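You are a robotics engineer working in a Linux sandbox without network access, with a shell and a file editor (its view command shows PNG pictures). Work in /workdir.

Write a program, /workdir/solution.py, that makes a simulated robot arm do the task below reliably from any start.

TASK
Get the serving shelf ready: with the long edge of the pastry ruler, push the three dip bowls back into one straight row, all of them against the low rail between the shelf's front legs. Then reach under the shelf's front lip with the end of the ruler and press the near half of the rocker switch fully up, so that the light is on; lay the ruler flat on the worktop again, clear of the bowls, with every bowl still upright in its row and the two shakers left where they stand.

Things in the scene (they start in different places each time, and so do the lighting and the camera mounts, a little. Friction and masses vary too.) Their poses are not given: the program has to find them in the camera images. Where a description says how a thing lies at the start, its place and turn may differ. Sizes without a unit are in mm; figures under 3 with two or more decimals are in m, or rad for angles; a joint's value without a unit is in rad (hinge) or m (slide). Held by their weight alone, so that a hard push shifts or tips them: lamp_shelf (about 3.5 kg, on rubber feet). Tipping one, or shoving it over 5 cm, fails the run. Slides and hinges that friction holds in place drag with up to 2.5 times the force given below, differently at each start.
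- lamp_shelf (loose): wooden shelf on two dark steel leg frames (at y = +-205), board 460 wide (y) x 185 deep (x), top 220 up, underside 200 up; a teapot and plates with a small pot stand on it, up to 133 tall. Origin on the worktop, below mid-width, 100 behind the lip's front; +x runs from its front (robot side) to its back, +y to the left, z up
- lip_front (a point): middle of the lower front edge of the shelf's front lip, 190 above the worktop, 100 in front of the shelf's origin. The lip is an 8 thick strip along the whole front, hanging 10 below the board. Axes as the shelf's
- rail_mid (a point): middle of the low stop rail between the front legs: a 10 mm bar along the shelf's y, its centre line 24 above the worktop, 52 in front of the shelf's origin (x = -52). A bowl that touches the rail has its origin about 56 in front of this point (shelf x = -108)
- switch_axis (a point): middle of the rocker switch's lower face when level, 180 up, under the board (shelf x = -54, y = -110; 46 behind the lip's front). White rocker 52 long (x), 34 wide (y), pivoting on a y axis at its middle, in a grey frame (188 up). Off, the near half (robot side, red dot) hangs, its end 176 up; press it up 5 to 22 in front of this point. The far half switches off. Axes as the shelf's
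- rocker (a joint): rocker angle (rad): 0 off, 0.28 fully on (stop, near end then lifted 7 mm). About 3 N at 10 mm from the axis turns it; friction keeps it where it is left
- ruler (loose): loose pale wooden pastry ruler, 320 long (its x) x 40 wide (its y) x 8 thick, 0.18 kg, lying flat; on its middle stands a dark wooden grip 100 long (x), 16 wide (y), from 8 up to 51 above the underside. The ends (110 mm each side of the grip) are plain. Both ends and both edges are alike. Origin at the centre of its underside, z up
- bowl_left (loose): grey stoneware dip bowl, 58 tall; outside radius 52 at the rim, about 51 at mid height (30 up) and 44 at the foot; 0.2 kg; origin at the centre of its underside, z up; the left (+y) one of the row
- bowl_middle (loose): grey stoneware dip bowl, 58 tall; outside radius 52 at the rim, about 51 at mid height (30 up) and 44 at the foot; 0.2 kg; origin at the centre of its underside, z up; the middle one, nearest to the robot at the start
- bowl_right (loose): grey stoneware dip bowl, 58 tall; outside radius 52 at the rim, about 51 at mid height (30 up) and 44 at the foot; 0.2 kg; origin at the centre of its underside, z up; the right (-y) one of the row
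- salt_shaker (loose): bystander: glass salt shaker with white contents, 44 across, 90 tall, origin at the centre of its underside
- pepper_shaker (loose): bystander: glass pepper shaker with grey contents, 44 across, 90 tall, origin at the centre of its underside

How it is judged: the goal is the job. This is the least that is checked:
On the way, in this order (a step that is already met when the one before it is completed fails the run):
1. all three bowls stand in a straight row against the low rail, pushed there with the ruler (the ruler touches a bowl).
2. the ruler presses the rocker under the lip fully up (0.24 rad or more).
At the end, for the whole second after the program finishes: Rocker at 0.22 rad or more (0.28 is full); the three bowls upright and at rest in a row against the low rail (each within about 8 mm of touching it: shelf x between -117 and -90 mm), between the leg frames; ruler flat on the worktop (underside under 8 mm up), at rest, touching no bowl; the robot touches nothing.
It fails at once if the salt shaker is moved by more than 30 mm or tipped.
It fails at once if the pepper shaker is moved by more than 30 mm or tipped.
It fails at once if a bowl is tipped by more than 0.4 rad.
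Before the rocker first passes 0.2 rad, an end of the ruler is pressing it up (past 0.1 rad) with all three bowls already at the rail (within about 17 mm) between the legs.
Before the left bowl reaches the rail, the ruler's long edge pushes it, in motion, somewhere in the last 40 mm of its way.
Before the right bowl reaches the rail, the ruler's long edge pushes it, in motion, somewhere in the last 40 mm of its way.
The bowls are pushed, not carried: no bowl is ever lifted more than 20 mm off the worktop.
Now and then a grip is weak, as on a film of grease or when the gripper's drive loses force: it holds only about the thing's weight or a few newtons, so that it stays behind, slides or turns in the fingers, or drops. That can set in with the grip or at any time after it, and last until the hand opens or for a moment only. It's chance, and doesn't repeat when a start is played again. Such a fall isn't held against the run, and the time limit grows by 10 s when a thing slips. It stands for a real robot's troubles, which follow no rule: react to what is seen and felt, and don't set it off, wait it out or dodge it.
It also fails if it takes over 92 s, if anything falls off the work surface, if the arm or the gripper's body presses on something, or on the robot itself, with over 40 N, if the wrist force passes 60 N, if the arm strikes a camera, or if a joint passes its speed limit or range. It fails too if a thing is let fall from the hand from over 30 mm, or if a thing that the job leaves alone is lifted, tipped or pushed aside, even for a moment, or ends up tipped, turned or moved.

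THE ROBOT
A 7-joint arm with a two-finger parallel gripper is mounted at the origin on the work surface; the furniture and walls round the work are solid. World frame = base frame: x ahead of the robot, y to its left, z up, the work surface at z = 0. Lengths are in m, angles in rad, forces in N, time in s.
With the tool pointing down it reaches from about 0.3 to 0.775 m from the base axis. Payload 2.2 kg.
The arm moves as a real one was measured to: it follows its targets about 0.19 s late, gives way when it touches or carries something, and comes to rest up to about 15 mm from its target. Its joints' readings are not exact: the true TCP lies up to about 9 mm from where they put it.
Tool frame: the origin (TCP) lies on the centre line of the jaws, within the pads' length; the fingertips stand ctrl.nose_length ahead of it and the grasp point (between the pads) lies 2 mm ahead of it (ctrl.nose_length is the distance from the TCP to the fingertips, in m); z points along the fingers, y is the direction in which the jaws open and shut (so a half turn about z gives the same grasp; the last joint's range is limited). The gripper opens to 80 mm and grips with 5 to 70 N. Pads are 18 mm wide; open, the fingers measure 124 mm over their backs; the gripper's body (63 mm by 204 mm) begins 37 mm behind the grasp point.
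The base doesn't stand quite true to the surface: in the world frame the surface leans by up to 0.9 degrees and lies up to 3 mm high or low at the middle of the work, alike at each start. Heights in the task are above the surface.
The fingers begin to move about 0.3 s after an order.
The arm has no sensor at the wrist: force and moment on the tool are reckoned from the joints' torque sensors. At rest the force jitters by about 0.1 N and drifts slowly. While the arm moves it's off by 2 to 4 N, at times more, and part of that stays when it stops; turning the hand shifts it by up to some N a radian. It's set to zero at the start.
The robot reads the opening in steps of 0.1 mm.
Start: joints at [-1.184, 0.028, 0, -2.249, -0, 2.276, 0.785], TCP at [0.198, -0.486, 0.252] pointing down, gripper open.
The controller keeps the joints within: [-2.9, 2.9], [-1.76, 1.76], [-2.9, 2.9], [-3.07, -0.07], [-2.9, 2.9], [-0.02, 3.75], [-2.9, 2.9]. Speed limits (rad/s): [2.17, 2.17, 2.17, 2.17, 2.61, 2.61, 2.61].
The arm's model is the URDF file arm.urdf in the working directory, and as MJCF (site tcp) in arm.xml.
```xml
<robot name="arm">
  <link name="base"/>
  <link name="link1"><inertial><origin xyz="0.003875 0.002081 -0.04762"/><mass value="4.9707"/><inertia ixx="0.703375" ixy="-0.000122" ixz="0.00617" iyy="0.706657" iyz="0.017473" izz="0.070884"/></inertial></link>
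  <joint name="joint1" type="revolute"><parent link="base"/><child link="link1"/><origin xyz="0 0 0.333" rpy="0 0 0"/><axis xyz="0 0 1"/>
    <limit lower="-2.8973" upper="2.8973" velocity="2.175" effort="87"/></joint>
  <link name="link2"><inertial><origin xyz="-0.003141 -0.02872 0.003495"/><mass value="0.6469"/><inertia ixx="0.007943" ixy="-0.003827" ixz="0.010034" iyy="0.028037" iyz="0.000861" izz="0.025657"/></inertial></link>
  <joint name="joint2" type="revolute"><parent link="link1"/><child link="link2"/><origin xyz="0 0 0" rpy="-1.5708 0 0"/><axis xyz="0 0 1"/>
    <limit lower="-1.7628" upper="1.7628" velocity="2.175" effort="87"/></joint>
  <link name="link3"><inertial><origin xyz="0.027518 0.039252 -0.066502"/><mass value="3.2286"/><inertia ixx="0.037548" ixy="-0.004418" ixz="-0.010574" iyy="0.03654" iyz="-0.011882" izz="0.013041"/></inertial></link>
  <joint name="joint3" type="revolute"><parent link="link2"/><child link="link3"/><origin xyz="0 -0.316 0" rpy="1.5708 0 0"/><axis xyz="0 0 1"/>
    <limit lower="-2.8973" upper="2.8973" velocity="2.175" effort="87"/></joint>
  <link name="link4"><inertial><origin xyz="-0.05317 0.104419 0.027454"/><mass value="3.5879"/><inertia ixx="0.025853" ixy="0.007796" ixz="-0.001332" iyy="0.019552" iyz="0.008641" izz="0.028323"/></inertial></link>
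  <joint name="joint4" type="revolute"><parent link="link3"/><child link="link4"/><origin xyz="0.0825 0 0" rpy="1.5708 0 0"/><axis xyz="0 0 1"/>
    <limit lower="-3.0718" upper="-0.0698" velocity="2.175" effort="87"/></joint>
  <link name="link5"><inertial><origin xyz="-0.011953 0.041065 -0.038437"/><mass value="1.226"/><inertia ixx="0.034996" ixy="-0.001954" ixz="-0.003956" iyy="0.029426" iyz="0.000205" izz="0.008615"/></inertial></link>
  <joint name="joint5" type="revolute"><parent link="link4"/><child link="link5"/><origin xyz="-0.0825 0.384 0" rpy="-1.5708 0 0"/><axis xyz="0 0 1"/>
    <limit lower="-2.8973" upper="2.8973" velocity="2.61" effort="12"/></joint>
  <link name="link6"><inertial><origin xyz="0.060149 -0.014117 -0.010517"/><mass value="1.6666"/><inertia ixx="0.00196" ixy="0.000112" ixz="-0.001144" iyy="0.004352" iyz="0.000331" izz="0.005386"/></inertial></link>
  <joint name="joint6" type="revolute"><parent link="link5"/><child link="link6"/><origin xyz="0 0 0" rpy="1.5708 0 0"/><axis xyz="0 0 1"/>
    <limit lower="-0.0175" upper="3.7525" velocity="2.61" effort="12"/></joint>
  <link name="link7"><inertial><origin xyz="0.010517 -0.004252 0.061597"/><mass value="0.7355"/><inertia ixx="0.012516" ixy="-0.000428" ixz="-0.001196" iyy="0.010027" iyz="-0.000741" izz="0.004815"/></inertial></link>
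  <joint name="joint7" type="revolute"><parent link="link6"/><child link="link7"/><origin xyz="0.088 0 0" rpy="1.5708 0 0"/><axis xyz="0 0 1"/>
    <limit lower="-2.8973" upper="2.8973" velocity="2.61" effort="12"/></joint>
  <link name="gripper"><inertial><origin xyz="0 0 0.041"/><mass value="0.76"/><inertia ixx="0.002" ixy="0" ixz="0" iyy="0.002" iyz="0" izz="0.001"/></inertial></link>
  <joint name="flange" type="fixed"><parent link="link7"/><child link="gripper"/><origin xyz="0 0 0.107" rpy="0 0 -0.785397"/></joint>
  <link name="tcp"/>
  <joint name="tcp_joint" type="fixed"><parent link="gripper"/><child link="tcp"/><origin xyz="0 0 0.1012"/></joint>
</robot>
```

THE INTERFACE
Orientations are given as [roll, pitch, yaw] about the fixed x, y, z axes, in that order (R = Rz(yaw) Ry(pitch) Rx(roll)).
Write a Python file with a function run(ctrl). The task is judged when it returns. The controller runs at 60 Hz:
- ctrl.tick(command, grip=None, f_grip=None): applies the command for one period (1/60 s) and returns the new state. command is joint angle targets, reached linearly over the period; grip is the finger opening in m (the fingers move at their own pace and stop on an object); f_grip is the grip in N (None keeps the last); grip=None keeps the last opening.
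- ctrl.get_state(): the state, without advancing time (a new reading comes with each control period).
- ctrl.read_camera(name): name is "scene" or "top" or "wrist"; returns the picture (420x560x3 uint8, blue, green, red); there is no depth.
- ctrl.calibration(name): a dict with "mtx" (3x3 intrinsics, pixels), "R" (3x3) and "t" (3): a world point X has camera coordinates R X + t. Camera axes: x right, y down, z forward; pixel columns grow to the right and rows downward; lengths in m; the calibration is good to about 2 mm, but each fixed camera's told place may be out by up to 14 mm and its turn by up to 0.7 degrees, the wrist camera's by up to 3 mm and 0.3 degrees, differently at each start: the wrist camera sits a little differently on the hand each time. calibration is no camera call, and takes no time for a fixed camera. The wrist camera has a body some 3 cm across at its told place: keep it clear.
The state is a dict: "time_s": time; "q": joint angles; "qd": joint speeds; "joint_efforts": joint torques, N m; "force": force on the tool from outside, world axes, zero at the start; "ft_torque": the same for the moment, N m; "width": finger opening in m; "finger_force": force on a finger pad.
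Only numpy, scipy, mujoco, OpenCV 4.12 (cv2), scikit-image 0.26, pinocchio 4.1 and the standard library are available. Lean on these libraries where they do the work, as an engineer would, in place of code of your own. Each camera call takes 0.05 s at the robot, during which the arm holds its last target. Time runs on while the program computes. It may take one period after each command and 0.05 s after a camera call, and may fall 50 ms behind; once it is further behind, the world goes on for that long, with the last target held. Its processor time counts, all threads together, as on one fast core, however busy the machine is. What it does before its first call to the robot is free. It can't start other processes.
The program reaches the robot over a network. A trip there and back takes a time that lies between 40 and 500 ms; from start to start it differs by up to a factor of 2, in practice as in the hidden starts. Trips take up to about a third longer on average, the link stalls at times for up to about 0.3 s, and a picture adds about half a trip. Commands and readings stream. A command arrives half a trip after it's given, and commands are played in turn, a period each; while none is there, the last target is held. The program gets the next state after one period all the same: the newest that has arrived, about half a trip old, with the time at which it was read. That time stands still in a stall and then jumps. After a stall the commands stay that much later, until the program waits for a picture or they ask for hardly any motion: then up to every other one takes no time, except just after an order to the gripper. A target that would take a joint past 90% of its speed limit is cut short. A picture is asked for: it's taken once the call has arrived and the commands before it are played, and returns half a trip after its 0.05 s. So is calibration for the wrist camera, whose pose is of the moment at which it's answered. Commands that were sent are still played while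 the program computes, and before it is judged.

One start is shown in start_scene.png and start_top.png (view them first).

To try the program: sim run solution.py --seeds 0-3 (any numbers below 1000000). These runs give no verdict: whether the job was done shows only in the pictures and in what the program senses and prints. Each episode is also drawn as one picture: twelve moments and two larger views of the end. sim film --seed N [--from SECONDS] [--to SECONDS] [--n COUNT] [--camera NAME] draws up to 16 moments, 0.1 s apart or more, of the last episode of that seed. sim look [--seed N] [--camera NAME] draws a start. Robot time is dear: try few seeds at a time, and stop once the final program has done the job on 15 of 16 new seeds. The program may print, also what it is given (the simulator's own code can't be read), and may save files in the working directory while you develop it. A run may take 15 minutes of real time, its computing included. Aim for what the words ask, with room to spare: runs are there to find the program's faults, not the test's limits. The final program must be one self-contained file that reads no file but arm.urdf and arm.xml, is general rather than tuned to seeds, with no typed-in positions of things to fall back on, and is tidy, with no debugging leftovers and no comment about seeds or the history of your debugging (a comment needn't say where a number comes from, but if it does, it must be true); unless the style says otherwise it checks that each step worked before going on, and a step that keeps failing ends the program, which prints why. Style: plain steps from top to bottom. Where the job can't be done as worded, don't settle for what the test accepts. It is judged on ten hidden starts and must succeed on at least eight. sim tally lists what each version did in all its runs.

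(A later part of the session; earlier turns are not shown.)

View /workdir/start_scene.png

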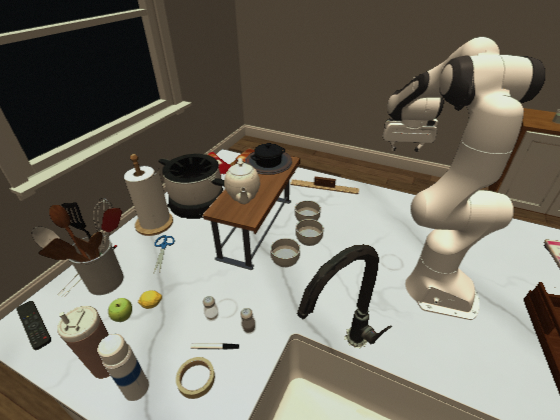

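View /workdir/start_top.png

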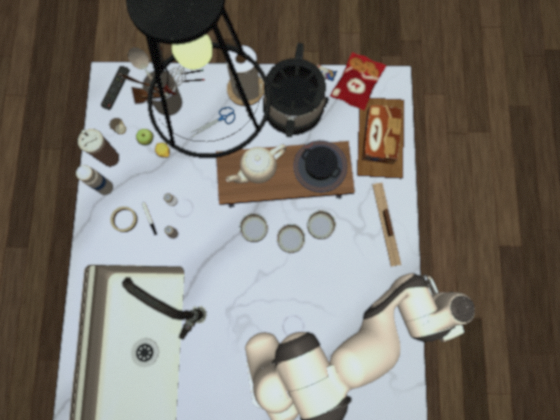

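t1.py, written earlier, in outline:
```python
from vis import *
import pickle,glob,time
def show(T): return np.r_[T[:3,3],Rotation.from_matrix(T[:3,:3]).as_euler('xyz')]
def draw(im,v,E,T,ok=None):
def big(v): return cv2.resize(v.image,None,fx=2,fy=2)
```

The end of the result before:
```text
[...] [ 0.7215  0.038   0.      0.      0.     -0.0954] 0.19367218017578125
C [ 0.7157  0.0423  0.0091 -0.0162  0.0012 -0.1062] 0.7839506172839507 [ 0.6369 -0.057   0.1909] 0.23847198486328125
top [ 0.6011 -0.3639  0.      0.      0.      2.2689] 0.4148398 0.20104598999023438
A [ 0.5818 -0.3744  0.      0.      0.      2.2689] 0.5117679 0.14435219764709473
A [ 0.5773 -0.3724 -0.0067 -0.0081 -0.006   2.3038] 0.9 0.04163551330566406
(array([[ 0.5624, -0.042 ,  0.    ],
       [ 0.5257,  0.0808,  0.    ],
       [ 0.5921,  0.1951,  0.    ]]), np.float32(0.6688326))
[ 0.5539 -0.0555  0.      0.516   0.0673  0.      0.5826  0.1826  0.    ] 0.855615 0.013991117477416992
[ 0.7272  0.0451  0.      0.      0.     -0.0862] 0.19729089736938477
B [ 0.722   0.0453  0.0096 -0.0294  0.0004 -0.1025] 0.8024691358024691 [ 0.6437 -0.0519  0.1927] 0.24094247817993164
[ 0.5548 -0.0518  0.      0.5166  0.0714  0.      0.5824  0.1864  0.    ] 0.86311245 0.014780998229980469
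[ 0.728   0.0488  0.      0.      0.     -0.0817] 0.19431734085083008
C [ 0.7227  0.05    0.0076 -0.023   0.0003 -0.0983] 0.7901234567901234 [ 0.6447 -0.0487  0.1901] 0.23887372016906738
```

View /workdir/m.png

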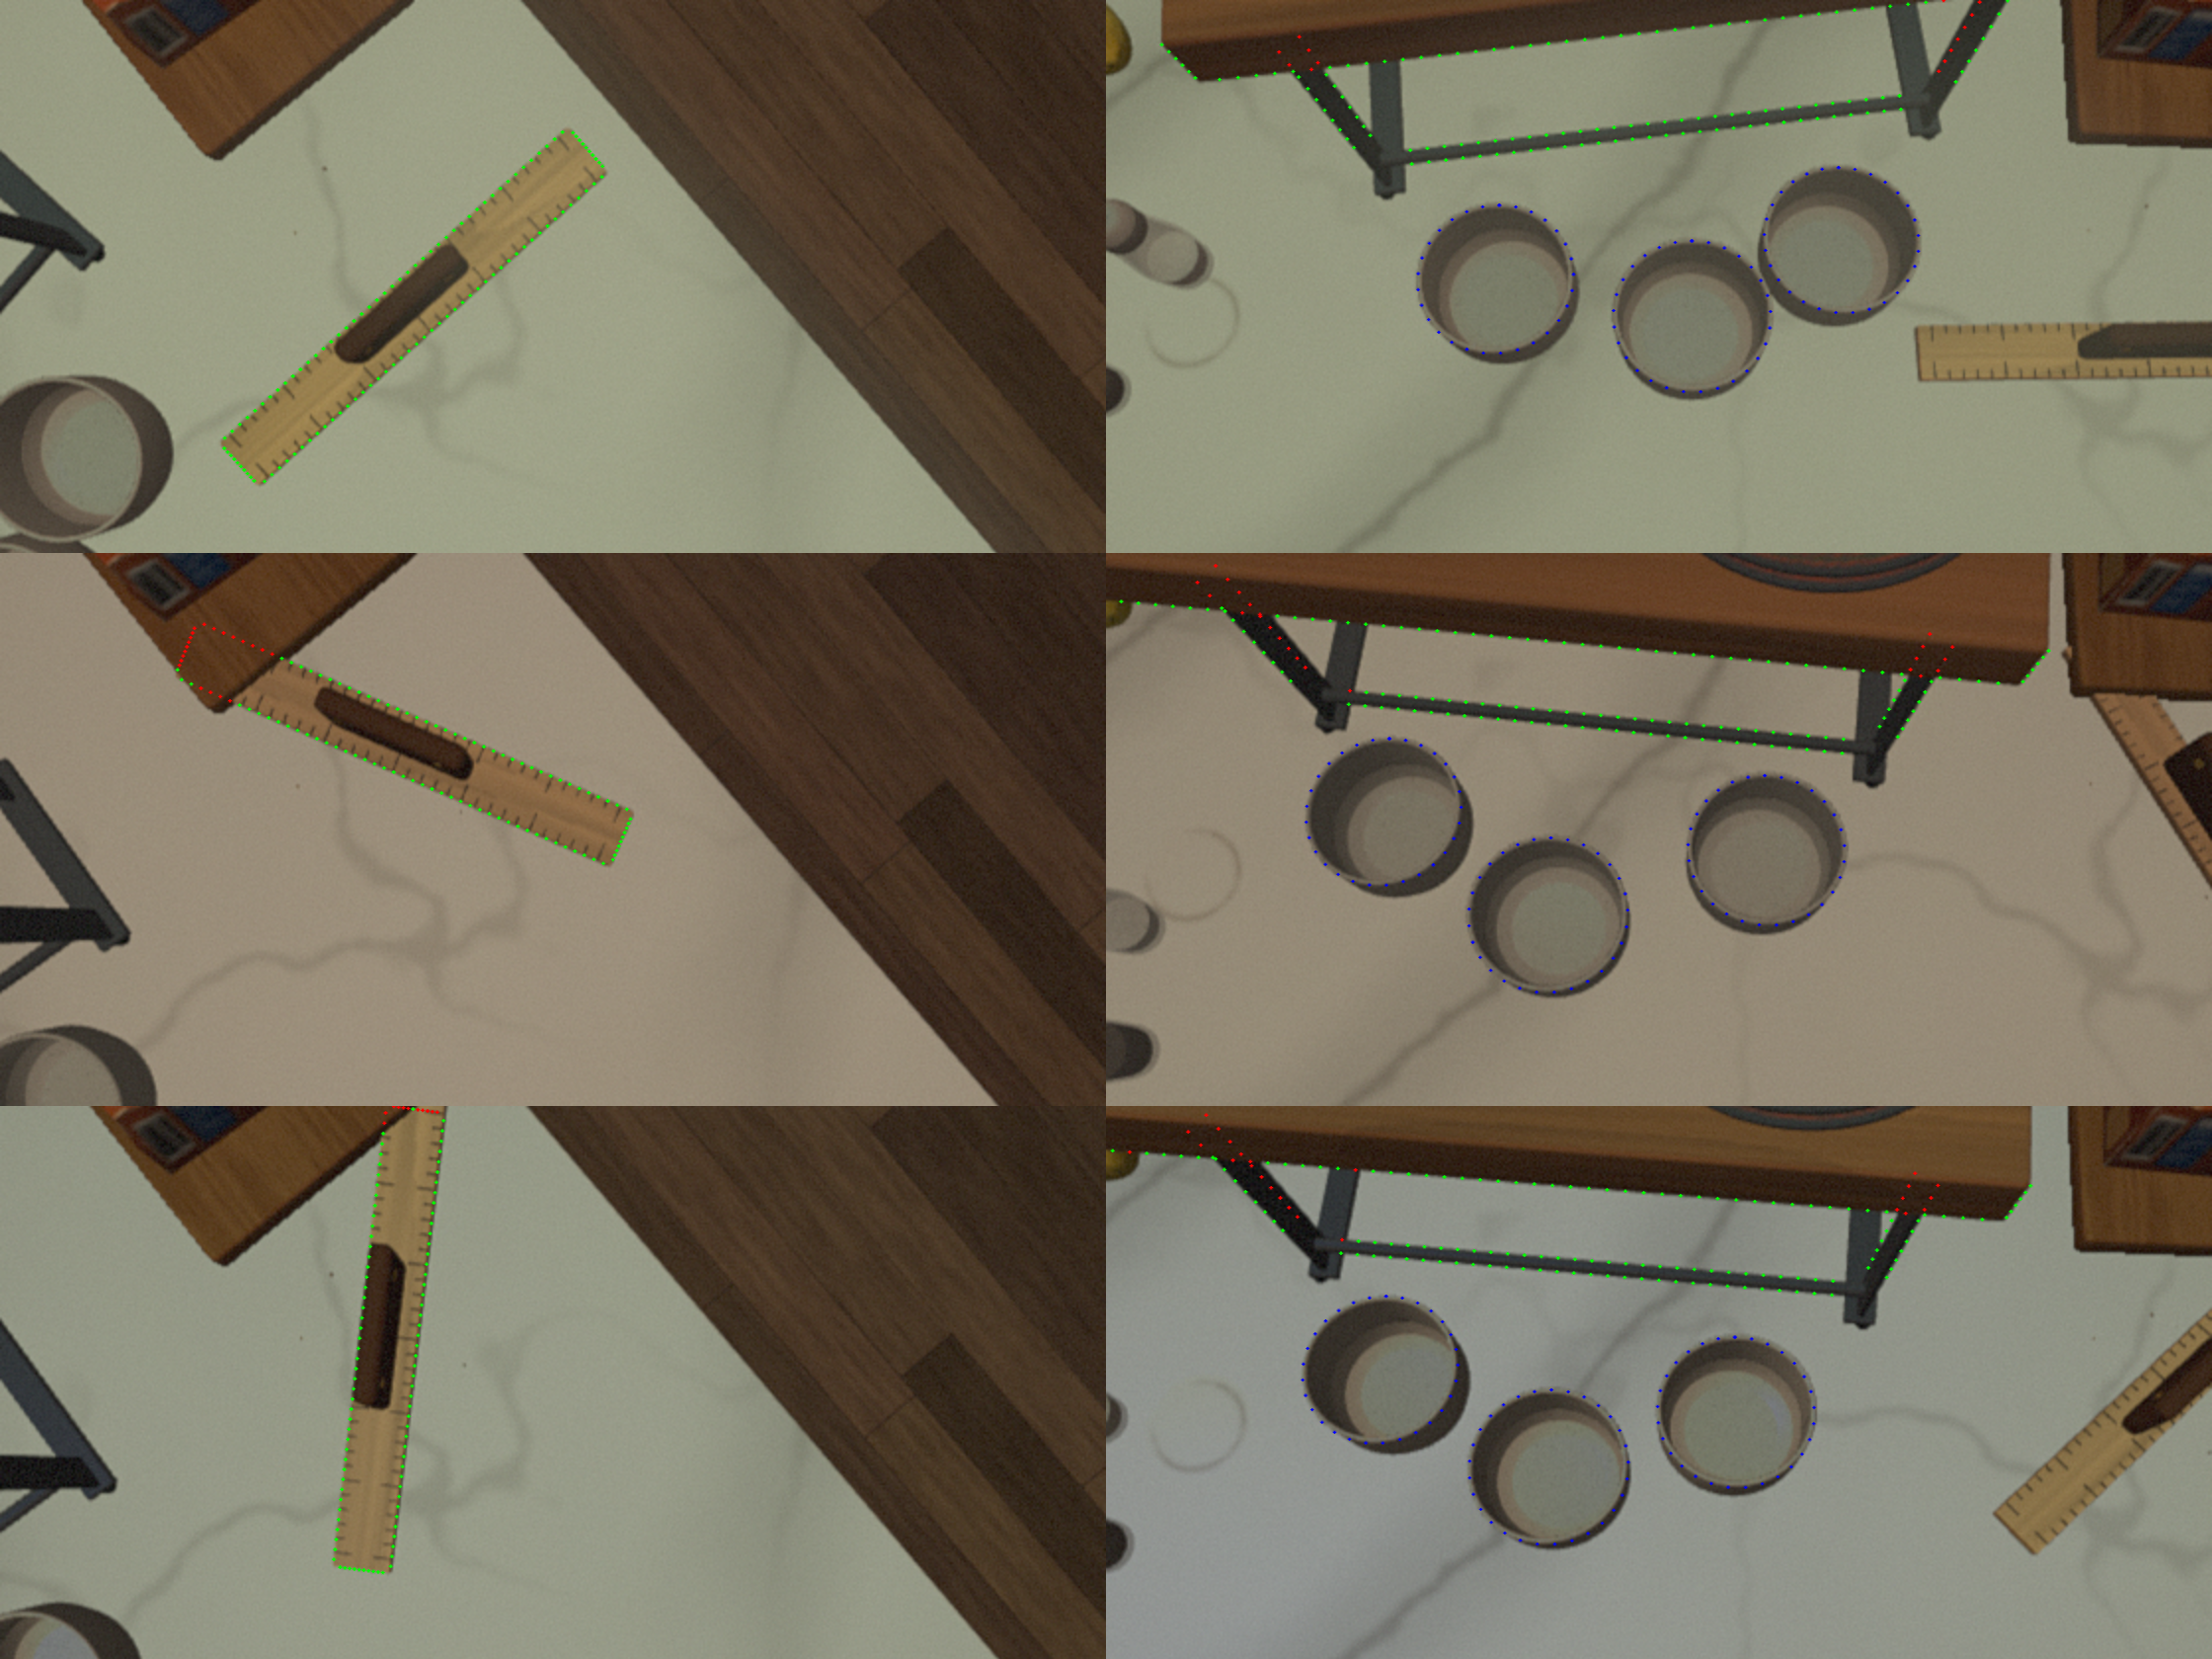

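```bash
cd /workdir; cat > armlib.py <<'E'

class Arm:
    """Straight-line moves of the hand, with the joints' friction and the arm's sag made up for."""

    JOINT_STIFFNESS = np.diag([40.0, 49, 65, 31, 60, 40, 16])
    HAND_STIFFNESS = np.diag([380.0] * 3 + [22.0] * 3)
    FRICTION = np.array([0.55, 0.85, 0.85, 0.55, 1.3, 0.95, 0.4])
    LAG = 15
    LOW = np.array([-2.85, -1.7, -2.85, -3.03, -2.85, 0.03, -2.85])
    HIGH = np.array([2.85, 1.7, 2.85, -0.12, 2.85, 3.7, 2.85])

    def __init__(self, ctrl):
        self.model = mujoco.MjModel.from_xml_path("arm.xml")
        self.data = mujoco.MjData(self.model)
        self.ctrl = ctrl
        self.state = ctrl.get_state()
        self.q = np.array(self.state["q"])
        self.trail = deque([self.q] * self.LAG, maxlen=self.LAG)
        self.target = self.kinematics(self.q)[0]
        self.sag = np.zeros(7)
        self.lean = np.zeros(7)

    def kinematics(self, q):
        self.data.qpos[:] = q
        mujoco.mj_kinematics(self.model, self.data)
        mujoco.mj_comPos(self.model, self.data)
        T, J = np.eye(4), np.zeros((6, 7))
        T[:3, :3], T[:3, 3] = self.data.site_xmat[0].reshape(3, 3), self.data.site_xpos[0]
        mujoco.mj_jacSite(self.model, self.data, J[:3], J[3:], 0)
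        return T, J

    def solve(self, target, q):
        for i in range(20):
            T, J = self.kinematics(q)
            error = difference(target, T)
            if np.abs(error).max() < 1e-4 and i:
                break
            posture = -0.03 * q[2] * np.eye(7)[2] * (i == 0)
            q = q + posture + J.T @ np.linalg.solve(J @ J.T + 1e-5 * np.eye(6), error - J @ posture)
        return q

    @property
    def hand(self):
        return self.kinematics(self.state["q"])[0]

    def tick(self, q=None, **grip):
        speed = np.zeros(7) if q is None else (q - self.q) * 60
        self.q = self.q if q is None else q
        behind = self.trail[0] - self.state["q"]
        self.trail.append(self.q)
        self.lean += 0.25 * (np.clip(speed / 0.01 + np.clip(behind / 0.004, -1, 1), -1, 1) - self.lean)
        J = self.kinematics(self.q)[1]
        stiffness = self.JOINT_STIFFNESS + J.T @ self.HAND_STIFFNESS @ J
        command = self.q + np.linalg.solve(stiffness, self.FRICTION * self.lean + self.sag)
        self.state = self.ctrl.tick(command, **grip)
        return stiffness @ behind

    def wait(self, seconds, **grip):
        for _ in range(round(seconds * 60)):
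            self.tick(**grip)

    def move(self, target, speed=0.3, turn=1.0, until=None, steady=False):
        start, change = self.target, difference(target, self.target)
        seconds = max(np.linalg.norm(change[:3]) / speed, np.linalg.norm(change[3:]) / turn) + 0.4
        for u in np.linspace(0, 1, round(seconds * 60) + 1)[1:]:
            u = u if steady else u * u * (3 - 2 * u)
            T = np.eye(4)
            T[:3, :3] = Rotation.from_rotvec(u * change[3:]).as_matrix() @ start[:3, :3]
            T[:3, 3] = start[:3, 3] + u * change[:3]
            q = self.solve(T, self.q)
            if (q < self.LOW).any() or (q > self.HIGH).any() or np.abs(q - self.q).max() > 2.0 / 60:
                raise Failed(f"the hand can't be moved to {target[:3, 3].round(3)} {q} {self.q}")
            self.target = T
            self.tick(q)
            if until and until():
                return True
        return False

    def settle(self, tolerance=0.0015, limit=1.5):
        self.wait(0.4)
        for _ in range(round(limit * 60)):
            error = difference(self.target, self.hand)
            if max(np.linalg.norm(error[:3]), 0.16 * np.linalg.norm(error[3:])) < tolerance and np.abs(self.state["qd"]).max() < 0.02:
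                break
            self.sag += 2.0 / 60 * self.tick()

    def look(self, camera="wrist"):
        image = self.ctrl.read_camera(camera)
        view = View(image, self.ctrl.calibration(camera))
        self.tick()
        view.hand = self.hand
        return view

def difference(A, B):
    return np.r_[A[:3, 3] - B[:3, 3], Rotation.from_matrix(A[:3, :3] @ B[:3, :3].T).as_rotvec()]
E
cat > hook.py <<'E'

import pickle
np.set_printoptions(precision=4,suppress=True,linewidth=170)
def show(T): return np.r_[T[:3,3],Rotation.from_matrix(T[:3,:3]).as_euler('xyz')]
class Spy:
    def __init__(s,c): s.c=c; s.log=[]; s.im=[]; s.nose_length=c.nose_length; s.arm=None
    def get_state(s): return s.c.get_state()
    def tick(s,q,**k):
        r=s.c.tick(q,**k); s.log.append((q,r,s.arm.target if s.arm else None)); return r
    def read_camera(s,n): s.last=s.c.read_camera(n); return s.last
    def calibration(s,n):
        c=s.c.calibration(n); s.im.append((s.last,c,n,s.c.get_state())); return c
_init=Arm.__init__
def _i(s,c): _init(s,c); c.arm=s
Arm.__init__=_i
_settle=Arm.settle
def _s(s,*a,**k):
    t=s.state['time_s']; _settle(s,*a,**k)
    if VERB: print('  settle %.1f +%.2f'%(t,s.state['time_s']-t),difference(s.target,s.hand),s.sag.round(1))
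Arm.settle=_s
VERB=1
_run=run
def run(c):
    s=Spy(c); key=int(abs(c.calibration('top')['t'][1])*1e5)
    print('key',key)
    try: _run(s)
    finally: pickle.dump((s.im,s.log),open(f'd/r_{key}.pk','wb'))
E
cat > e1.py <<'E'
from collections import deque
FLIP=pose(roll=np.pi)
GRASP=pose(0.02,0,0.024)@FLIP
def run(ctrl):
    a=Arm(ctrl)
    top=a.look('top')
    ruler,s=search_ruler(top,pose(.45,-.15,.008),(.7,1.0),.005)
    b,s=find_bowls(top,pose(.55,0,.058),(.4,.6))
    m=b.mean(0)
    a.move(pose(m[0]-.10,m[1],.39,pitch=-.8)@FLIP,.4); a.settle(.005)
    v=a.look(); b,s=find_bowls(v,pose(*m[:2],.058),(.3,.5)); sh=search_shelf(v,b)
    sh,ok=fit_edges(v,v.dark,np.r_[RAIL,LIP],sh,[.01,.01,.01,.01,.01,.03],(12,5,2)); print('shelf',show(sh),ok.mean())
    a.move(sh@pose(-.19,-.08,.28,pitch=-.55)@FLIP); a.settle(.005); v=a.look()
    s2,ok=fit_edges(v,v.dark,np.r_[RAIL,LIP],sh,[.005,.005,.005,.005,.005,.01],(8,3,2)); print('shelf',show(s2),ok.mean())
    if np.cos(heading(ruler)+.7)<0: ruler=ruler@pose(yaw=np.pi)
    a.move(sh@pose(-.25,-.15,.30,pitch=-.3)@FLIP)
    a.move(ruler@pose(-.04,0,.30,pitch=-.34)@FLIP); a.settle(.005); v=a.look()
    r,s=search_ruler(v,pose(*ruler[:2,3],.008),(.45,.45),.004)
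    r,ok=fit_edges(v,v.wood,PLATE,r,[.01,.01,.005,.01,.01,.05],(10,4,2)); print('ruler',show(r),ok.mean())
    if np.cos(heading(r)+.7)<0: r=r@pose(yaw=np.pi)
    a.tick(grip=.05)
    a.move(r@pose(z=.06)@GRASP); a.settle(); v=a.look()
    r2,ok=fit_edges(v,v.wood,PLATE,r,[.002,.01,.005,.01,.01,.02],(10,4,2)); print('ruler',show(r2),ok.mean())
    r=r2
    a.move(r@GRASP,.1); a.settle(); a.look()
    a.wait(1.0,grip=0,f_grip=70); print(a.state['width'],a.state['finger_force']); a.look()
    a.move(r@pose(z=.09)@GRASP,.15); a.settle(); v=a.look(); 
    r2,ok=fit_edges(v,v.wood,PLATE,v.hand@inv(GRASP),[.0,.01,.005,.002,.05,.02],(14,4,2)); G=inv(r2)@v.hand; print('grasp',show(G),ok.mean())
    bl=apply(inv(sh),b); y=(bl[0,1]+bl[2,1])/2; print(bl)
    def at(x,z): return sh@pose(x,y,z,pitch=-.25)@pose(yaw=-np.pi/2)@G
    x0=bl[:,0].min()-.052-.02-.02
    a.move(at(x0,.1)); a.move(at(x0,.026),.15); a.settle(); a.look(); print('push',a.state['time_s'])
    a.move(at(-.178+.016,.026),.03,steady=True); a.wait(.5); print('pushed',a.state['time_s'],show(inv(sh)@a.hand@inv(G)),a.state['force']); a.look()
    a.move(at(-.24,.026),.1); a.move(sh@pose(-.25,y-.05,.17,yaw=-np.pi/2)@G); a.settle(); a.look()
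    def tip(x,z): return s2@pose(x,-.11,z,pitch=-.06)@pose(-.16,0,-.008)@G
    a.move(tip(-.14,.15));a.move(tip(-.069,.16),.1); a.settle(); a.look(); a.look('scene'); a.look('top'); print('press',a.state['time_s'])
    f0=a.state['force'][2]
    a.move(tip(-.069,.205),.012,steady=True,until=lambda: a.state['force'][2]<f0-10); a.wait(.4); print('pressed',a.state['time_s'],show(inv(s2)@a.hand@inv(G)@pose(.16,0,.008)),a.state['force']); a.look()
    a.move(tip(-.069,.16),.1); a.settle(); v=a.look(); a.look('scene'); a.look('top')
    r2,ok=fit_edges(v,v.wood,PLATE,v.hand@inv(GRASP),[.0,.01,.005,.002,.05,.02],(14,4,2)); print('grasp',show(inv(r2)@v.hand),ok.mean())
E
cat vis.py armlib.py e1.py hook.py > x.py; sim run x.py --seeds 0
```

```text
seed 0: stopped at 18.67 s: the program stopped with an error, or used up its computing time (18.67 s, 0.27 s of it while the program computed)
  peaks (forces smoothed over 0.04 s; joint_speed as a share of its limit): {'wrist_N': 2.81, 'joint_speed': 0.65}
  printed:
    Traceback (most recent call last):
      File "/workdir/x.py", line 323, in run
        try: _run(s)
             ~~~~^^^
      File "/workdir/x.py", line 289, in run
        a.move(at(x0,.1)); a.move(at(x0,.026),.15); a.settle(); a.look(); print('push',a.state['time_s'])
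        ~~~~~~^^^^^^^^^^^
      File "/workdir/x.py", line 234, in move
        raise Failed(f"the hand can't be moved to {target[:3, 3].round(3)} {q} {self.q}")
    program.Failed: the hand can't be moved to [0.422 0.05  0.133] [-0.0097  0.0987 -0.0684 -2.6459  0.2306  2.9451  1.6896] [-0.019   0.1032 -0.0667 -2.6378  0.2393  2.9384  1.6561]
    key 57674
      settle 2.2 +0.92 [ 0.0008  0.0002  0.0047  0.0033 -0.0102 -0.003 ] [ 0.1 -2.1 -0.2  2.5 -0.1  1.2  0.1]
    shelf [ 0.722   0.04    0.009  -0.0029 -0.0004 -0.0995] 0.9426229508196722
      settle 4.3 +0.64 [-0.0033 -0.0006 -0.     -0.001   0.0073 -0.0025] [ 0.  -2.4 -0.3  2.2 -0.2  0.8  0.1]
    shelf [ 0.7183  0.0343  0.0002 -0.0025  0.0072 -0.102 ] 0.7622950819672131
      settle 7.5 +0.43 [ 0.0009  0.0026  0.0005  0.0143 -0.0033  0.012 ] [ 0.1 -2.4 -0.2  2.2 -0.1  0.8  0.1]
    ruler [ 0.5875 -0.4061  0.0036 -0.0002  0.0013  0.4499] 0.8
      settle 9.3 +1.10 [-0.0006  0.0013 -0.0005  0.0042  0.0017 -0.0008] [-0.7 -1.6 -0.3  1.2 -0.2 -0.3  0.2]
    ruler [ 0.5873 -0.4057  0.0083 -0.0001  0.0104  0.4519] 0.509090909090909
      settle 11.6 +1.18 [ 0.0004 -0.0009 -0.001  -0.001  -0.0025  0.0046] [-0.4 -1.5  0.7  2.  -0.4  0.4 -0.1]
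    0.015645 69.67779278755188
      settle 15.2 +1.46 [-0.0001  0.0003 -0.0003  0.0024  0.0007 -0.0019] [-0.8 -3.8  0.7  1.  -0.2 -0.4  0.1]
    grasp [ 0.0199  0.0026  0.0237 -3.1416 -0.0059 -0.0017] 0.22727272727272727
    [[-0.1447 -0.1298 -0.0094]
     [-0.2045  0.009  -0.0089]
     [-0.1457  0.1293 -0.0086]]
seed 0 drawn, picture: /workdir/pics/film_7_0.png
1 run
```

```bash
cd /workdir; cat > mont.py <<'E'
import sys,pickle,cv2,numpy as np
im,log=pickle.load(open(f'd/r_{sys.argv[1]}.pk','rb'))
idx=eval(sys.argv[2]) if len(sys.argv)>2 else range(len(im))
L=[cv2.putText(cv2.convertScaleAbs(im[i][0],alpha=1.3 if im[i][2]=='wrist' else 1),f"{i} {im[i][3]['time_s']:.1f}",(5,20),0,.7,(0,0,255),2) for i in idx]
while len(L)%3: L.append(L[0]*0)
cv2.imwrite('m.png',np.vstack([np.hstack(L[i:i+3]) for i in range(0,len(L),3)]))
E
python3 mont.py 57674
```

View /workdir/m.png

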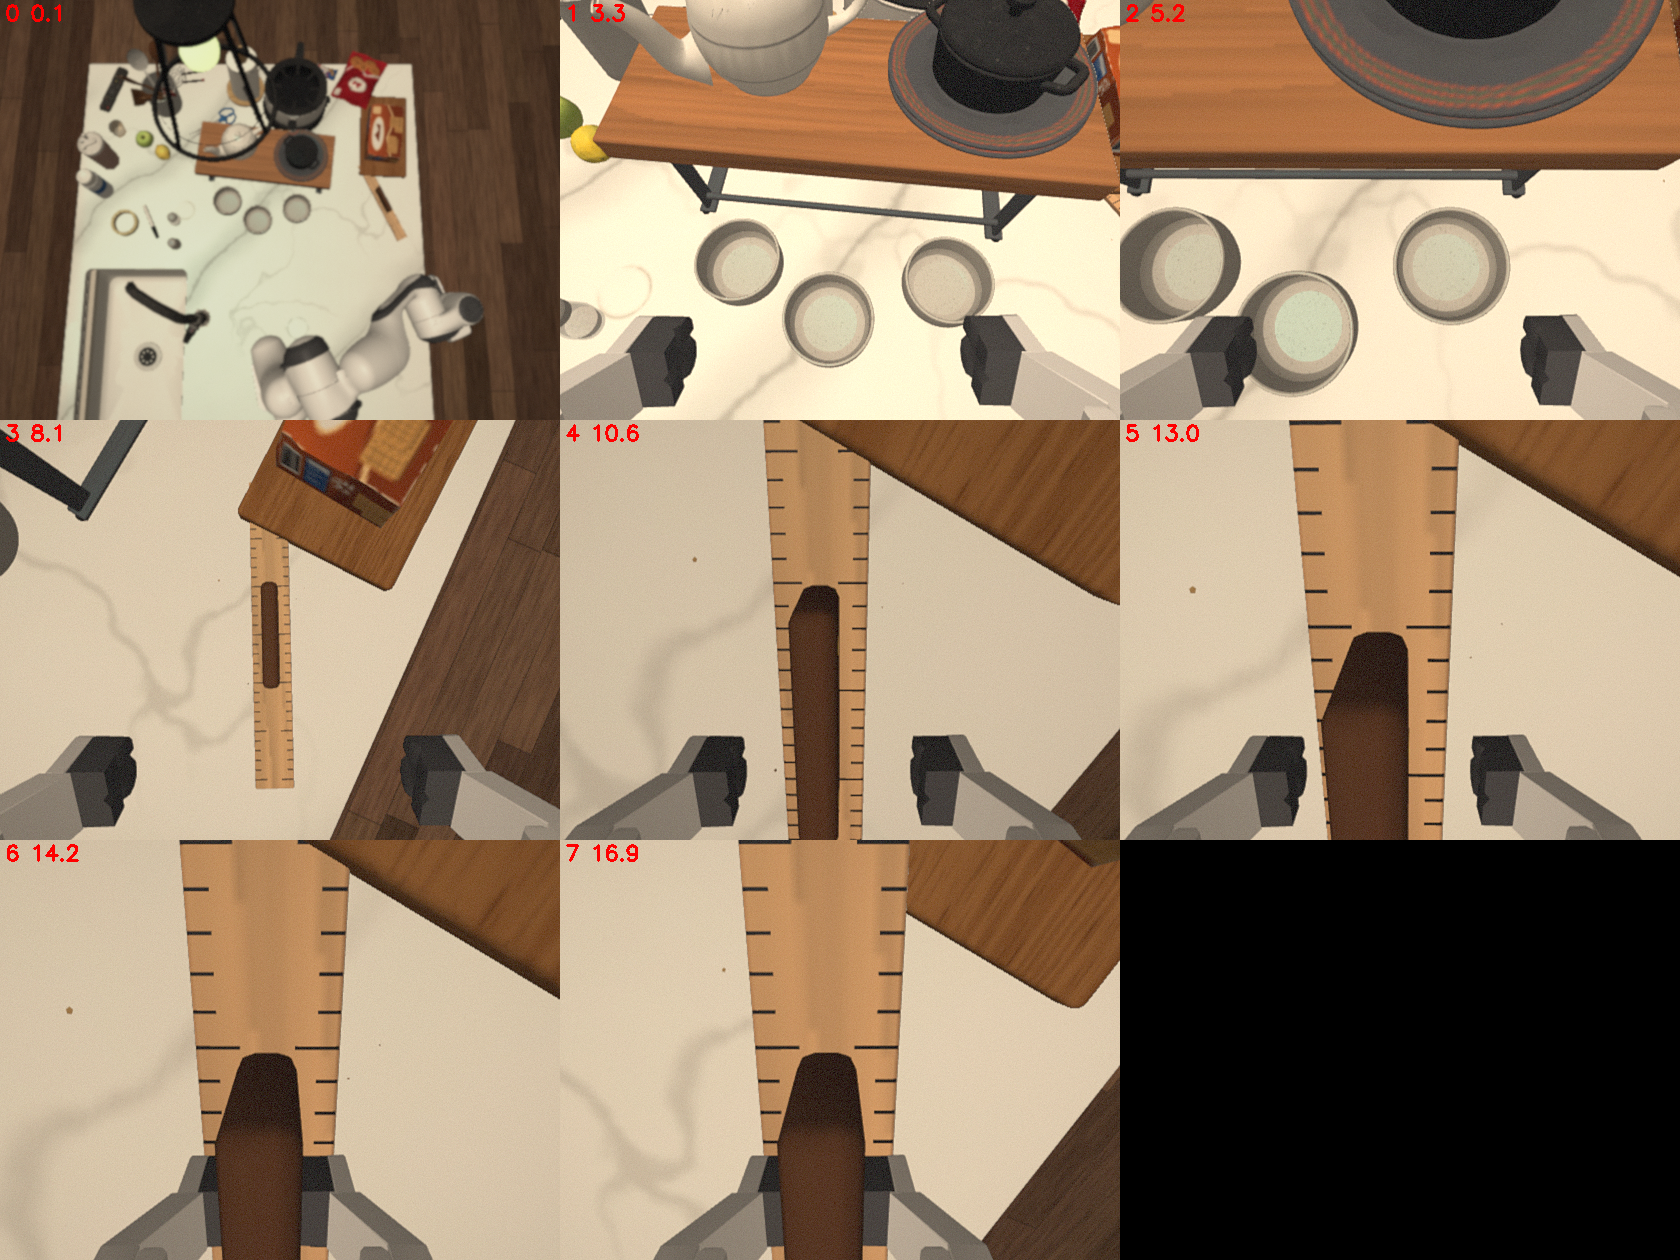

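```bash
cd /workdir; cat > t2.py <<'E'
from t1 import *
Vs=[]
for f in sorted(glob.glob('d/s_*')):
    S=pickle.load(open(f,'rb'))[0]; Vs+=[View(*S[k][:2]) for k in 'BC']
im,log=pickle.load(open('d/r_57674.pk','rb')); Vs.append(View(*im[1][:2]))
data=[]
def legs(g): return np.concatenate([bar([g[0]+.04*g[1], s*g[2], 0.04], [g[0]+.11*g[1], s*g[2], 0.11], Y, 10, g[3]) for s in (-1,1)])
def feet(g): return np.concatenate([bar([0, s*g[2], 0.01], [.04, s*g[2], 0.01], Y, 6, g[3]) for s in (-1,1)])
for v in Vs:
    b,s=find_bowls(v,pose(.55,0,.058),(.4,.7)); sh=search_shelf(v,b)
    sh,ok=fit_edges(v,v.dark,np.r_[RAIL,LIP],sh,[.01,.01,.01,.01,.01,.03],(12,5,2,2)); print(show(sh),ok[-12:]*1)
    for s in (-1,1):
        E=bar([-.058,s*.205,.04],[-.058,s*.205,.11],Y,10,.008)
        T,ok=fit_edges(v,v.dark,E,sh,[.01,0,0,0,0,0],(5,3,2)); 
        p,n=outline(v,E,T); o=np.arange(-4,4.1,.25); pr=sample(v.dark,p[:,None]+o[:,None]*n[:,None]); e=o[1:-1][np.nan_to_num(pr[:,:-2]-pr[:,2:]).argmax(1)]
        print('  leg',s,-.058+show(inv(sh)@T)[0],ok.mean(),e)
v=View(*im[2][:2]); v1=Vs[-1]
cv2.imwrite('m.png',np.vstack([cv2.resize(v.image[130:230,330:560],None,fx=6,fy=6,interpolation=2),cv2.resize(v1.image[160:260,330:560],None,fx=6,fy=6,interpolation=2),cv2.resize(im[3][0][0:100,0:230],None,fx=6,fy=6,interpolation=2)]))
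E
python3 t2.py
```

View /workdir/m.png

```text
[ 0.7469  0.004   0.009  -0.0037  0.0066  0.1232] [1 1 1 1 1 1 0 0 0 0 0 0]
  leg -1 -0.05030088927950933 1.0 [0.5  0.5  0.5  0.75 0.5  0.75 1.   1.   0.75 1.25 0.5  0.5  0.75 0.25 0.5  0.5  0.5  0.25 0.   0.25]
  leg 1 -0.052156569079775235 1.0 [-0.5  -0.5  -0.25 -0.5   0.    0.   -0.25  0.    0.    0.    0.    0.75  0.5   0.25  0.   -0.25 -0.5  -0.25 -0.5  -0.75]
[ 0.7498  0.0104  0.0045 -0.0031  0.0039  0.1279] [1 1 1 1 1 0 0 0 0 0 0 0]
  leg -1 -0.05520714407670275 1.0 [ 0.    0.25  0.25  0.25  0.25  0.5   0.5   0.5   0.75  1.    0.5   0.5   0.25  0.75  0.5   0.    0.25  0.    0.25 -0.25]
  leg 1 -0.05153723091692448 1.0 [-0.75 -0.75 -0.5  -0.5  -0.25 -0.25 -0.25 -0.25  0.   -0.25  0.25  0.    0.   -0.25  0.   -0.5  -0.25 -0.5  -0.5  -0.5 ]
[ 0.7192  0.0379  0.0031 -0.0049  0.0064 -0.1024] [0 0 0 0 0 0 1 1 1 1 1 1]
  leg -1 -0.054595499643156305 0.85 [-2.   -1.25 -1.5  -2.   -1.   -2.   -1.5  -1.5  -1.5  -1.5  -0.25 -0.5  -0.25  0.   -0.5  -0.5  -0.25 -0.5  -0.5  -0.75]
  leg 1 -0.0539962040013457 0.5 [-0.25  0.    0.    0.    0.25  0.25  0.5   0.25  0.5   0.5   2.5   2.75  2.5   3.    2.5   2.25  2.25  2.5   2.5   0.5 ]
[ 0.7191  0.0411  0.0034 -0.0095  0.0077 -0.1006] [0 0 0 0 0 0 1 1 1 0 0 0]
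  leg -1 -0.058208694992527295 0.5 [-0.5  -0.25 -0.75 -0.5   0.   -0.75 -0.25 -0.25 -0.25 -0.25 -2.25 -2.25 -2.5  -2.5  -2.5  -2.5  -2.5  -2.5  -2.5  -3.  ]
  leg 1 -0.05070034466977386 0.5 [2.25 2.25 2.25 2.5  2.5  2.5  2.75 3.   3.   3.25 0.5  0.5  0.5  0.5  0.5  0.25 0.25 0.   0.25 0.  ]
[ 0.7252  0.0467  0.0035 -0.006   0.0046 -0.0882] [0 0 0 0 0 0 1 1 1 1 1 1]
  leg -1 -0.05548811955719119 0.6 [-2.   -1.75 -1.75 -1.75 -1.75 -1.75 -2.5  -1.75 -2.   -2.   -0.25  0.   -0.25 -0.25 -0.25 -0.25 -0.75 -0.5  -0.75 -0.5 ]
  leg 1 -0.05149439006617002 0.5 [ 0.    0.    0.    0.    0.25  0.5   0.5   0.75  0.75  0.75  2.75  2.75  2.5   2.75  2.5   2.5   2.25  2.5   2.25 -2.5 ]
[ 0.7256  0.0498  0.003  -0.0121  0.0058 -0.089 ] [0 0 0 0 0 0 1 1 1 1 1 1]
  leg -1 -0.06068820785563362 0.45 [-3.   -0.25 -0.25 -0.5   0.   -1.   -0.5  -0.5   0.   -0.5  -2.75 -2.75 -2.5  -2.75 -2.75 -3.   -3.   -3.25 -3.   -3.  ]
  leg 1 -0.05282384768953414 0.5 [0.   0.   0.   0.25 0.25 0.5  0.75 0.5  0.75 1.   2.75 2.5  2.5  2.5  2.25 2.25 2.5  2.75 2.25 2.25]
[ 0.722   0.04    0.009  -0.0033 -0.0004 -0.0997] [1 1 1 1 1 1 1 1 1 0 1 0]
  leg -1 -0.05596621478515546 0.55 [ 2.    2.    1.75  2.25  2.25  2.    2.    2.5   1.25 -3.25  0.5   0.75  0.25  0.5   0.25  0.25  0.   -0.25  0.25  0.25]
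  leg 1 -0.053519421417905284 0.5 [-0.25  0.    0.    0.25  0.    0.25  0.5   0.5   0.75  0.75  2.5   2.5   2.75  2.75  2.75  2.75  2.5   2.   -1.    3.75]
```

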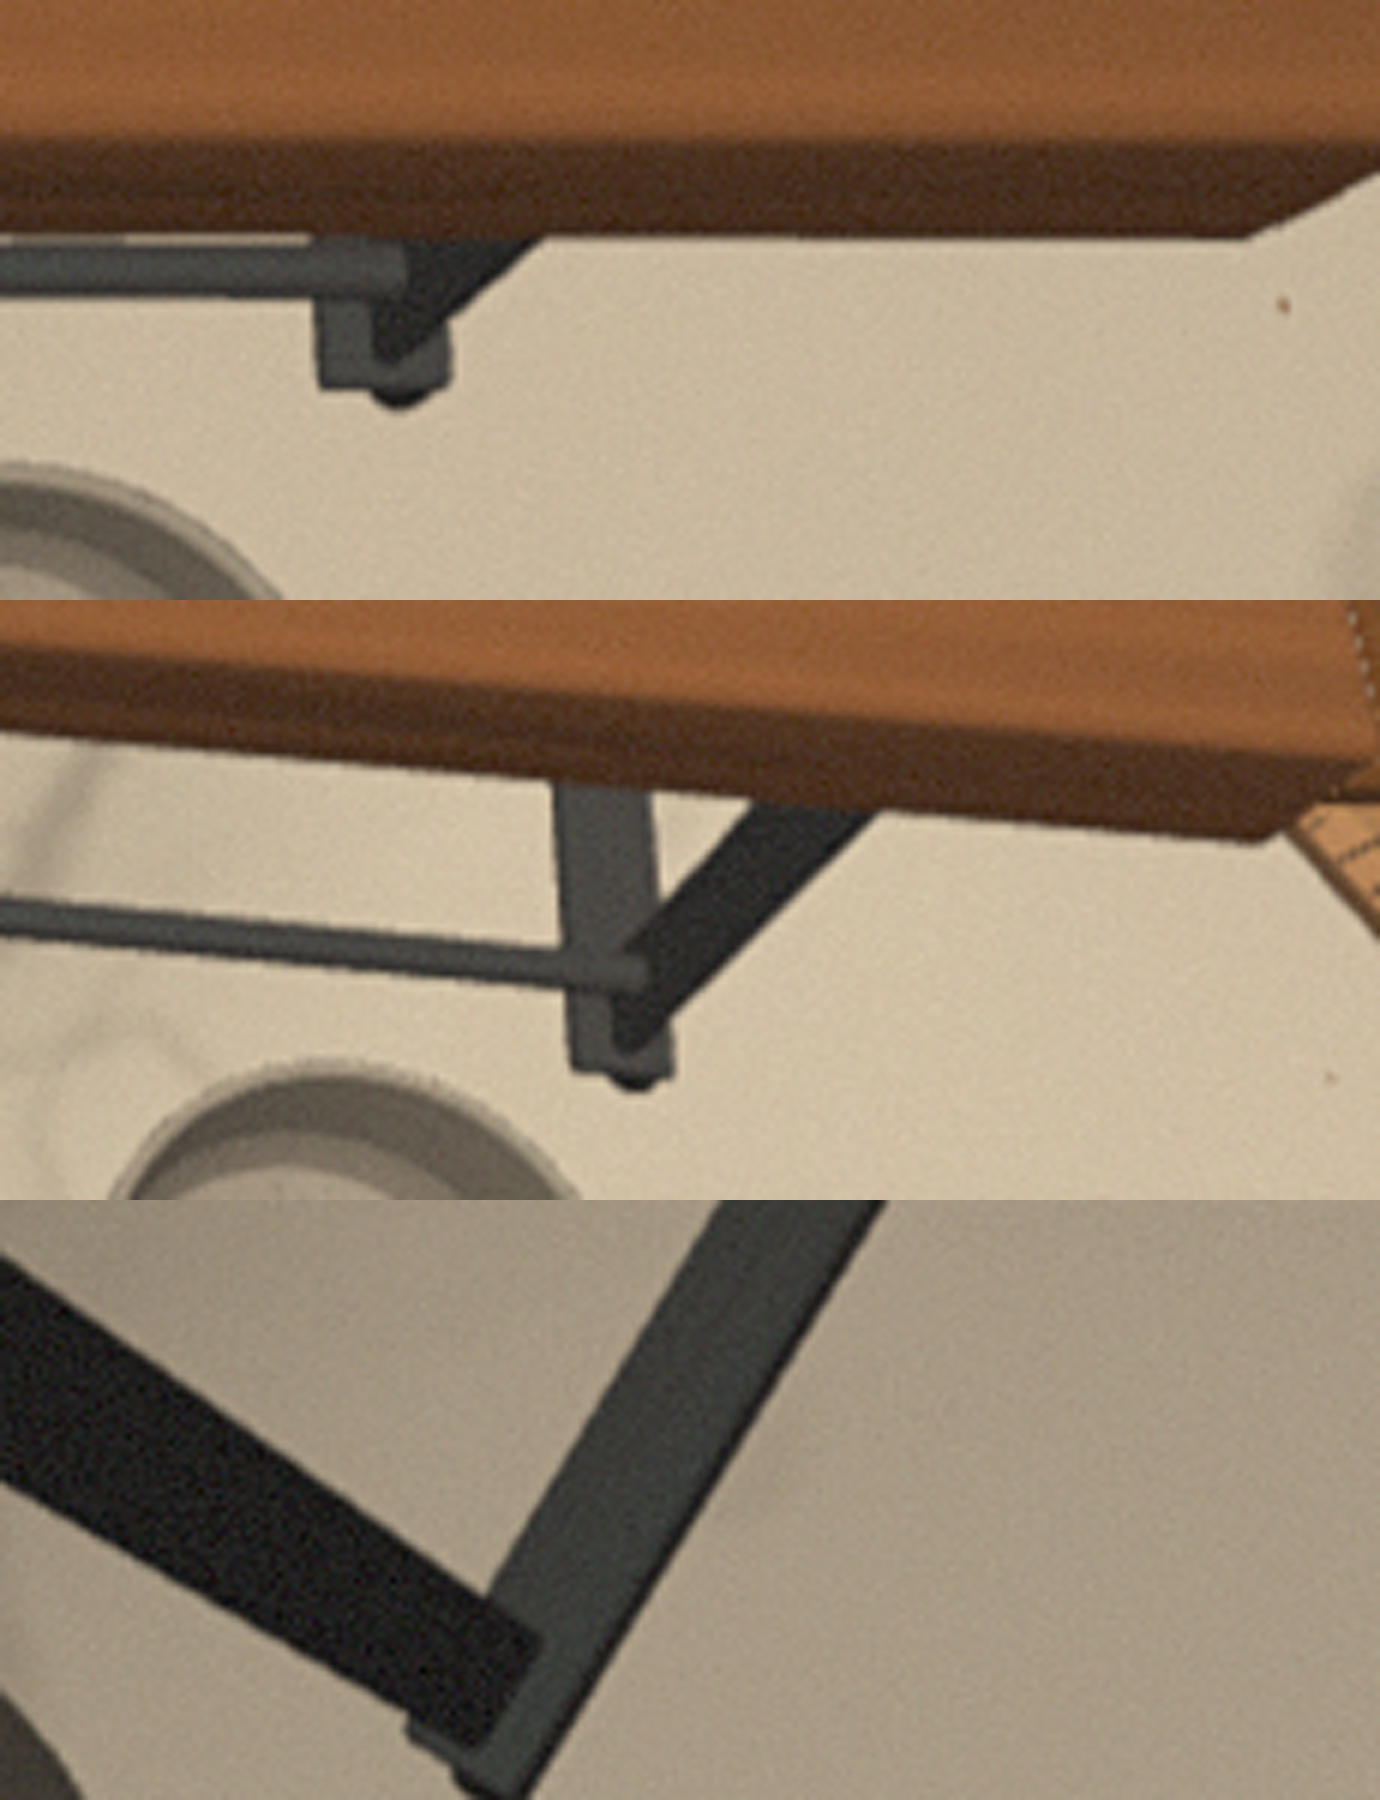

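```bash
cd /workdir; python3 - <<'E'
s=open('armlib.py').read()
a=s.index('    def move('); b=s.index('    def settle')
s=s[:a]+'''    def move(self, target, speed=0.35, until=None, steady=False):
        start, change = self.target, difference(target, self.target)
        knots = np.linspace(0, 1, 21)
        path = [self.q]
        for u in knots[1:]:
            T = np.eye(4)
            T[:3, :3] = Rotation.from_rotvec(u * change[3:]).as_matrix() @ start[:3, :3]
            T[:3, 3] = start[:3, 3] + u * change[:3]
            path.append(self.solve(T, path[-1]))
        path = np.array(path)
        if (path < self.LOW).any() or (path > self.HIGH).any() or np.abs(difference(target, self.kinematics(path[-1])[0])).max() > 0.002:
            raise Failed(f"the hand can't reach {target[:3, 3].round(3)}")
        seconds = max(np.linalg.norm(change[:3]) / speed, np.abs(np.diff(path, axis=0)).max() / knots[1] / 1.1)
        u = np.linspace(0, 1, round((seconds + (0.05 if steady else 0.35)) * 60) + 1)[1:]
        for q in CubicSpline(knots, path)(u if steady else u * u * (3 - 2 * u)):
            self.tick(q)
            if until and until():
                return True
        return False

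    @property
    def target(self):
        return self.kinematics(self.q)[0]

'''+s[b:]
s=s.replace("        self.target = self.kinematics(self.q)[0]\n","").replace('-0.03 * q[2]','-0.05 * q[2]')
open('armlib.py','w').write('from scipy.interpolate import CubicSpline\n'+s)
s=open('e1.py').read()
s=s.replace("pose(m[0]-.10,m[1],.39,pitch=-.8)","pose(m[0]-.15,m[1],.45,pitch=-.68)").replace("pose(0.02,0,0.024)","pose(0.025,0,0.024)").replace("pitch=-.25","pitch=-.3")
s=s.replace("[.005,.005,.005,.005,.005,.01]","[.005,0,0,0,0,.01]").replace("np.r_[RAIL,LIP],sh,[.005","LIP[:50],sh,[.005")
open('e1.py','w').write(s)
E
cat vis.py armlib.py e1.py hook.py > x.py; sim run x.py --seeds 0; python3 mont.py 57674 "[1,2]+list(range(7,len(im)))"
```

View /workdir/m.png

```text
seed 0: stopped at 17.62 s: the program stopped with an error, or used up its computing time (17.62 s, 0.38 s of it while the program computed)
  peaks (forces smoothed over 0.04 s; joint_speed as a share of its limit): {'wrist_N': 2.88, 'joint_speed': 0.54}
  printed:
    Traceback (most recent call last):
      File "/workdir/x.py", line 330, in run
        try: _run(s)
             ~~~~^^^
      File "/workdir/x.py", line 296, in run
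        a.move(at(x0,.1)); a.move(at(x0,.026),.15); a.settle(); a.look(); print('push',a.state['time_s'])
        ~~~~~~^^^^^^^^^^^
      File "/workdir/x.py", line 235, in move
        raise Failed(f"the hand can't reach {target[:3, 3].round(3)}")
    program.Failed: the hand can't reach [0.419 0.044 0.132]
    key 57674
      settle 2.2 +0.96 [ 0.0008  0.0006  0.0038  0.0006 -0.009   0.0012] [ 0.3 -1.8 -0.3  2.7  0.6  1.1 -0.1]
    shelf [ 0.721   0.0389  0.0083 -0.0019  0.0016 -0.1005] 0.9262295081967213
      settle 4.6 +0.76 [-0.0033 -0.0013 -0.0014 -0.0042  0.0057 -0.0049] [-0.1 -2.3  0.1  2.3  0.3  1.   0. ]
    shelf [ 0.7179  0.0392  0.0083 -0.0019  0.0016 -0.1031] 0.6
      settle 8.2 +0.44 [0.0004 0.0026 0.0003 0.0118 0.0021 0.0102] [ 0.  -2.3  0.2  2.3  0.3  0.8  0. ]
    ruler [ 0.5872 -0.4062  0.0035 -0.0002  0.002   0.4493] 0.8
      settle 9.9 +1.23 [-0.0014  0.0004  0.0003  0.0004  0.0028  0.0007] [-1.  -1.9 -0.6  1.  -0.2 -0.5  0. ]
    ruler [ 0.5872 -0.406   0.0086 -0.0001  0.0112  0.4523] 0.5
      settle 12.3 +1.18 [ 0.0008 -0.0008 -0.001  -0.0016 -0.0026 -0.0003] [-0.6 -1.4  0.5  2.  -0.2  0.4  0. ]
    0.015645 69.65954661369324
      settle 15.9 +1.49 [ 0.      0.0004 -0.0003  0.0008  0.0019  0.0014] [-0.5 -3.9  0.7  1.1 -0.4 -0.3  0. ]
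    grasp [ 0.0248  0.0029  0.0232  3.1416 -0.0093  0.0002] 0.21818181818181817
    [[-0.1452 -0.1303 -0.0087]
     [-0.2055  0.0089 -0.0086]
     [-0.1456  0.1293 -0.0082]]
seed 0 drawn, picture: /workdir/pics/film_8_0.png
1 run
```

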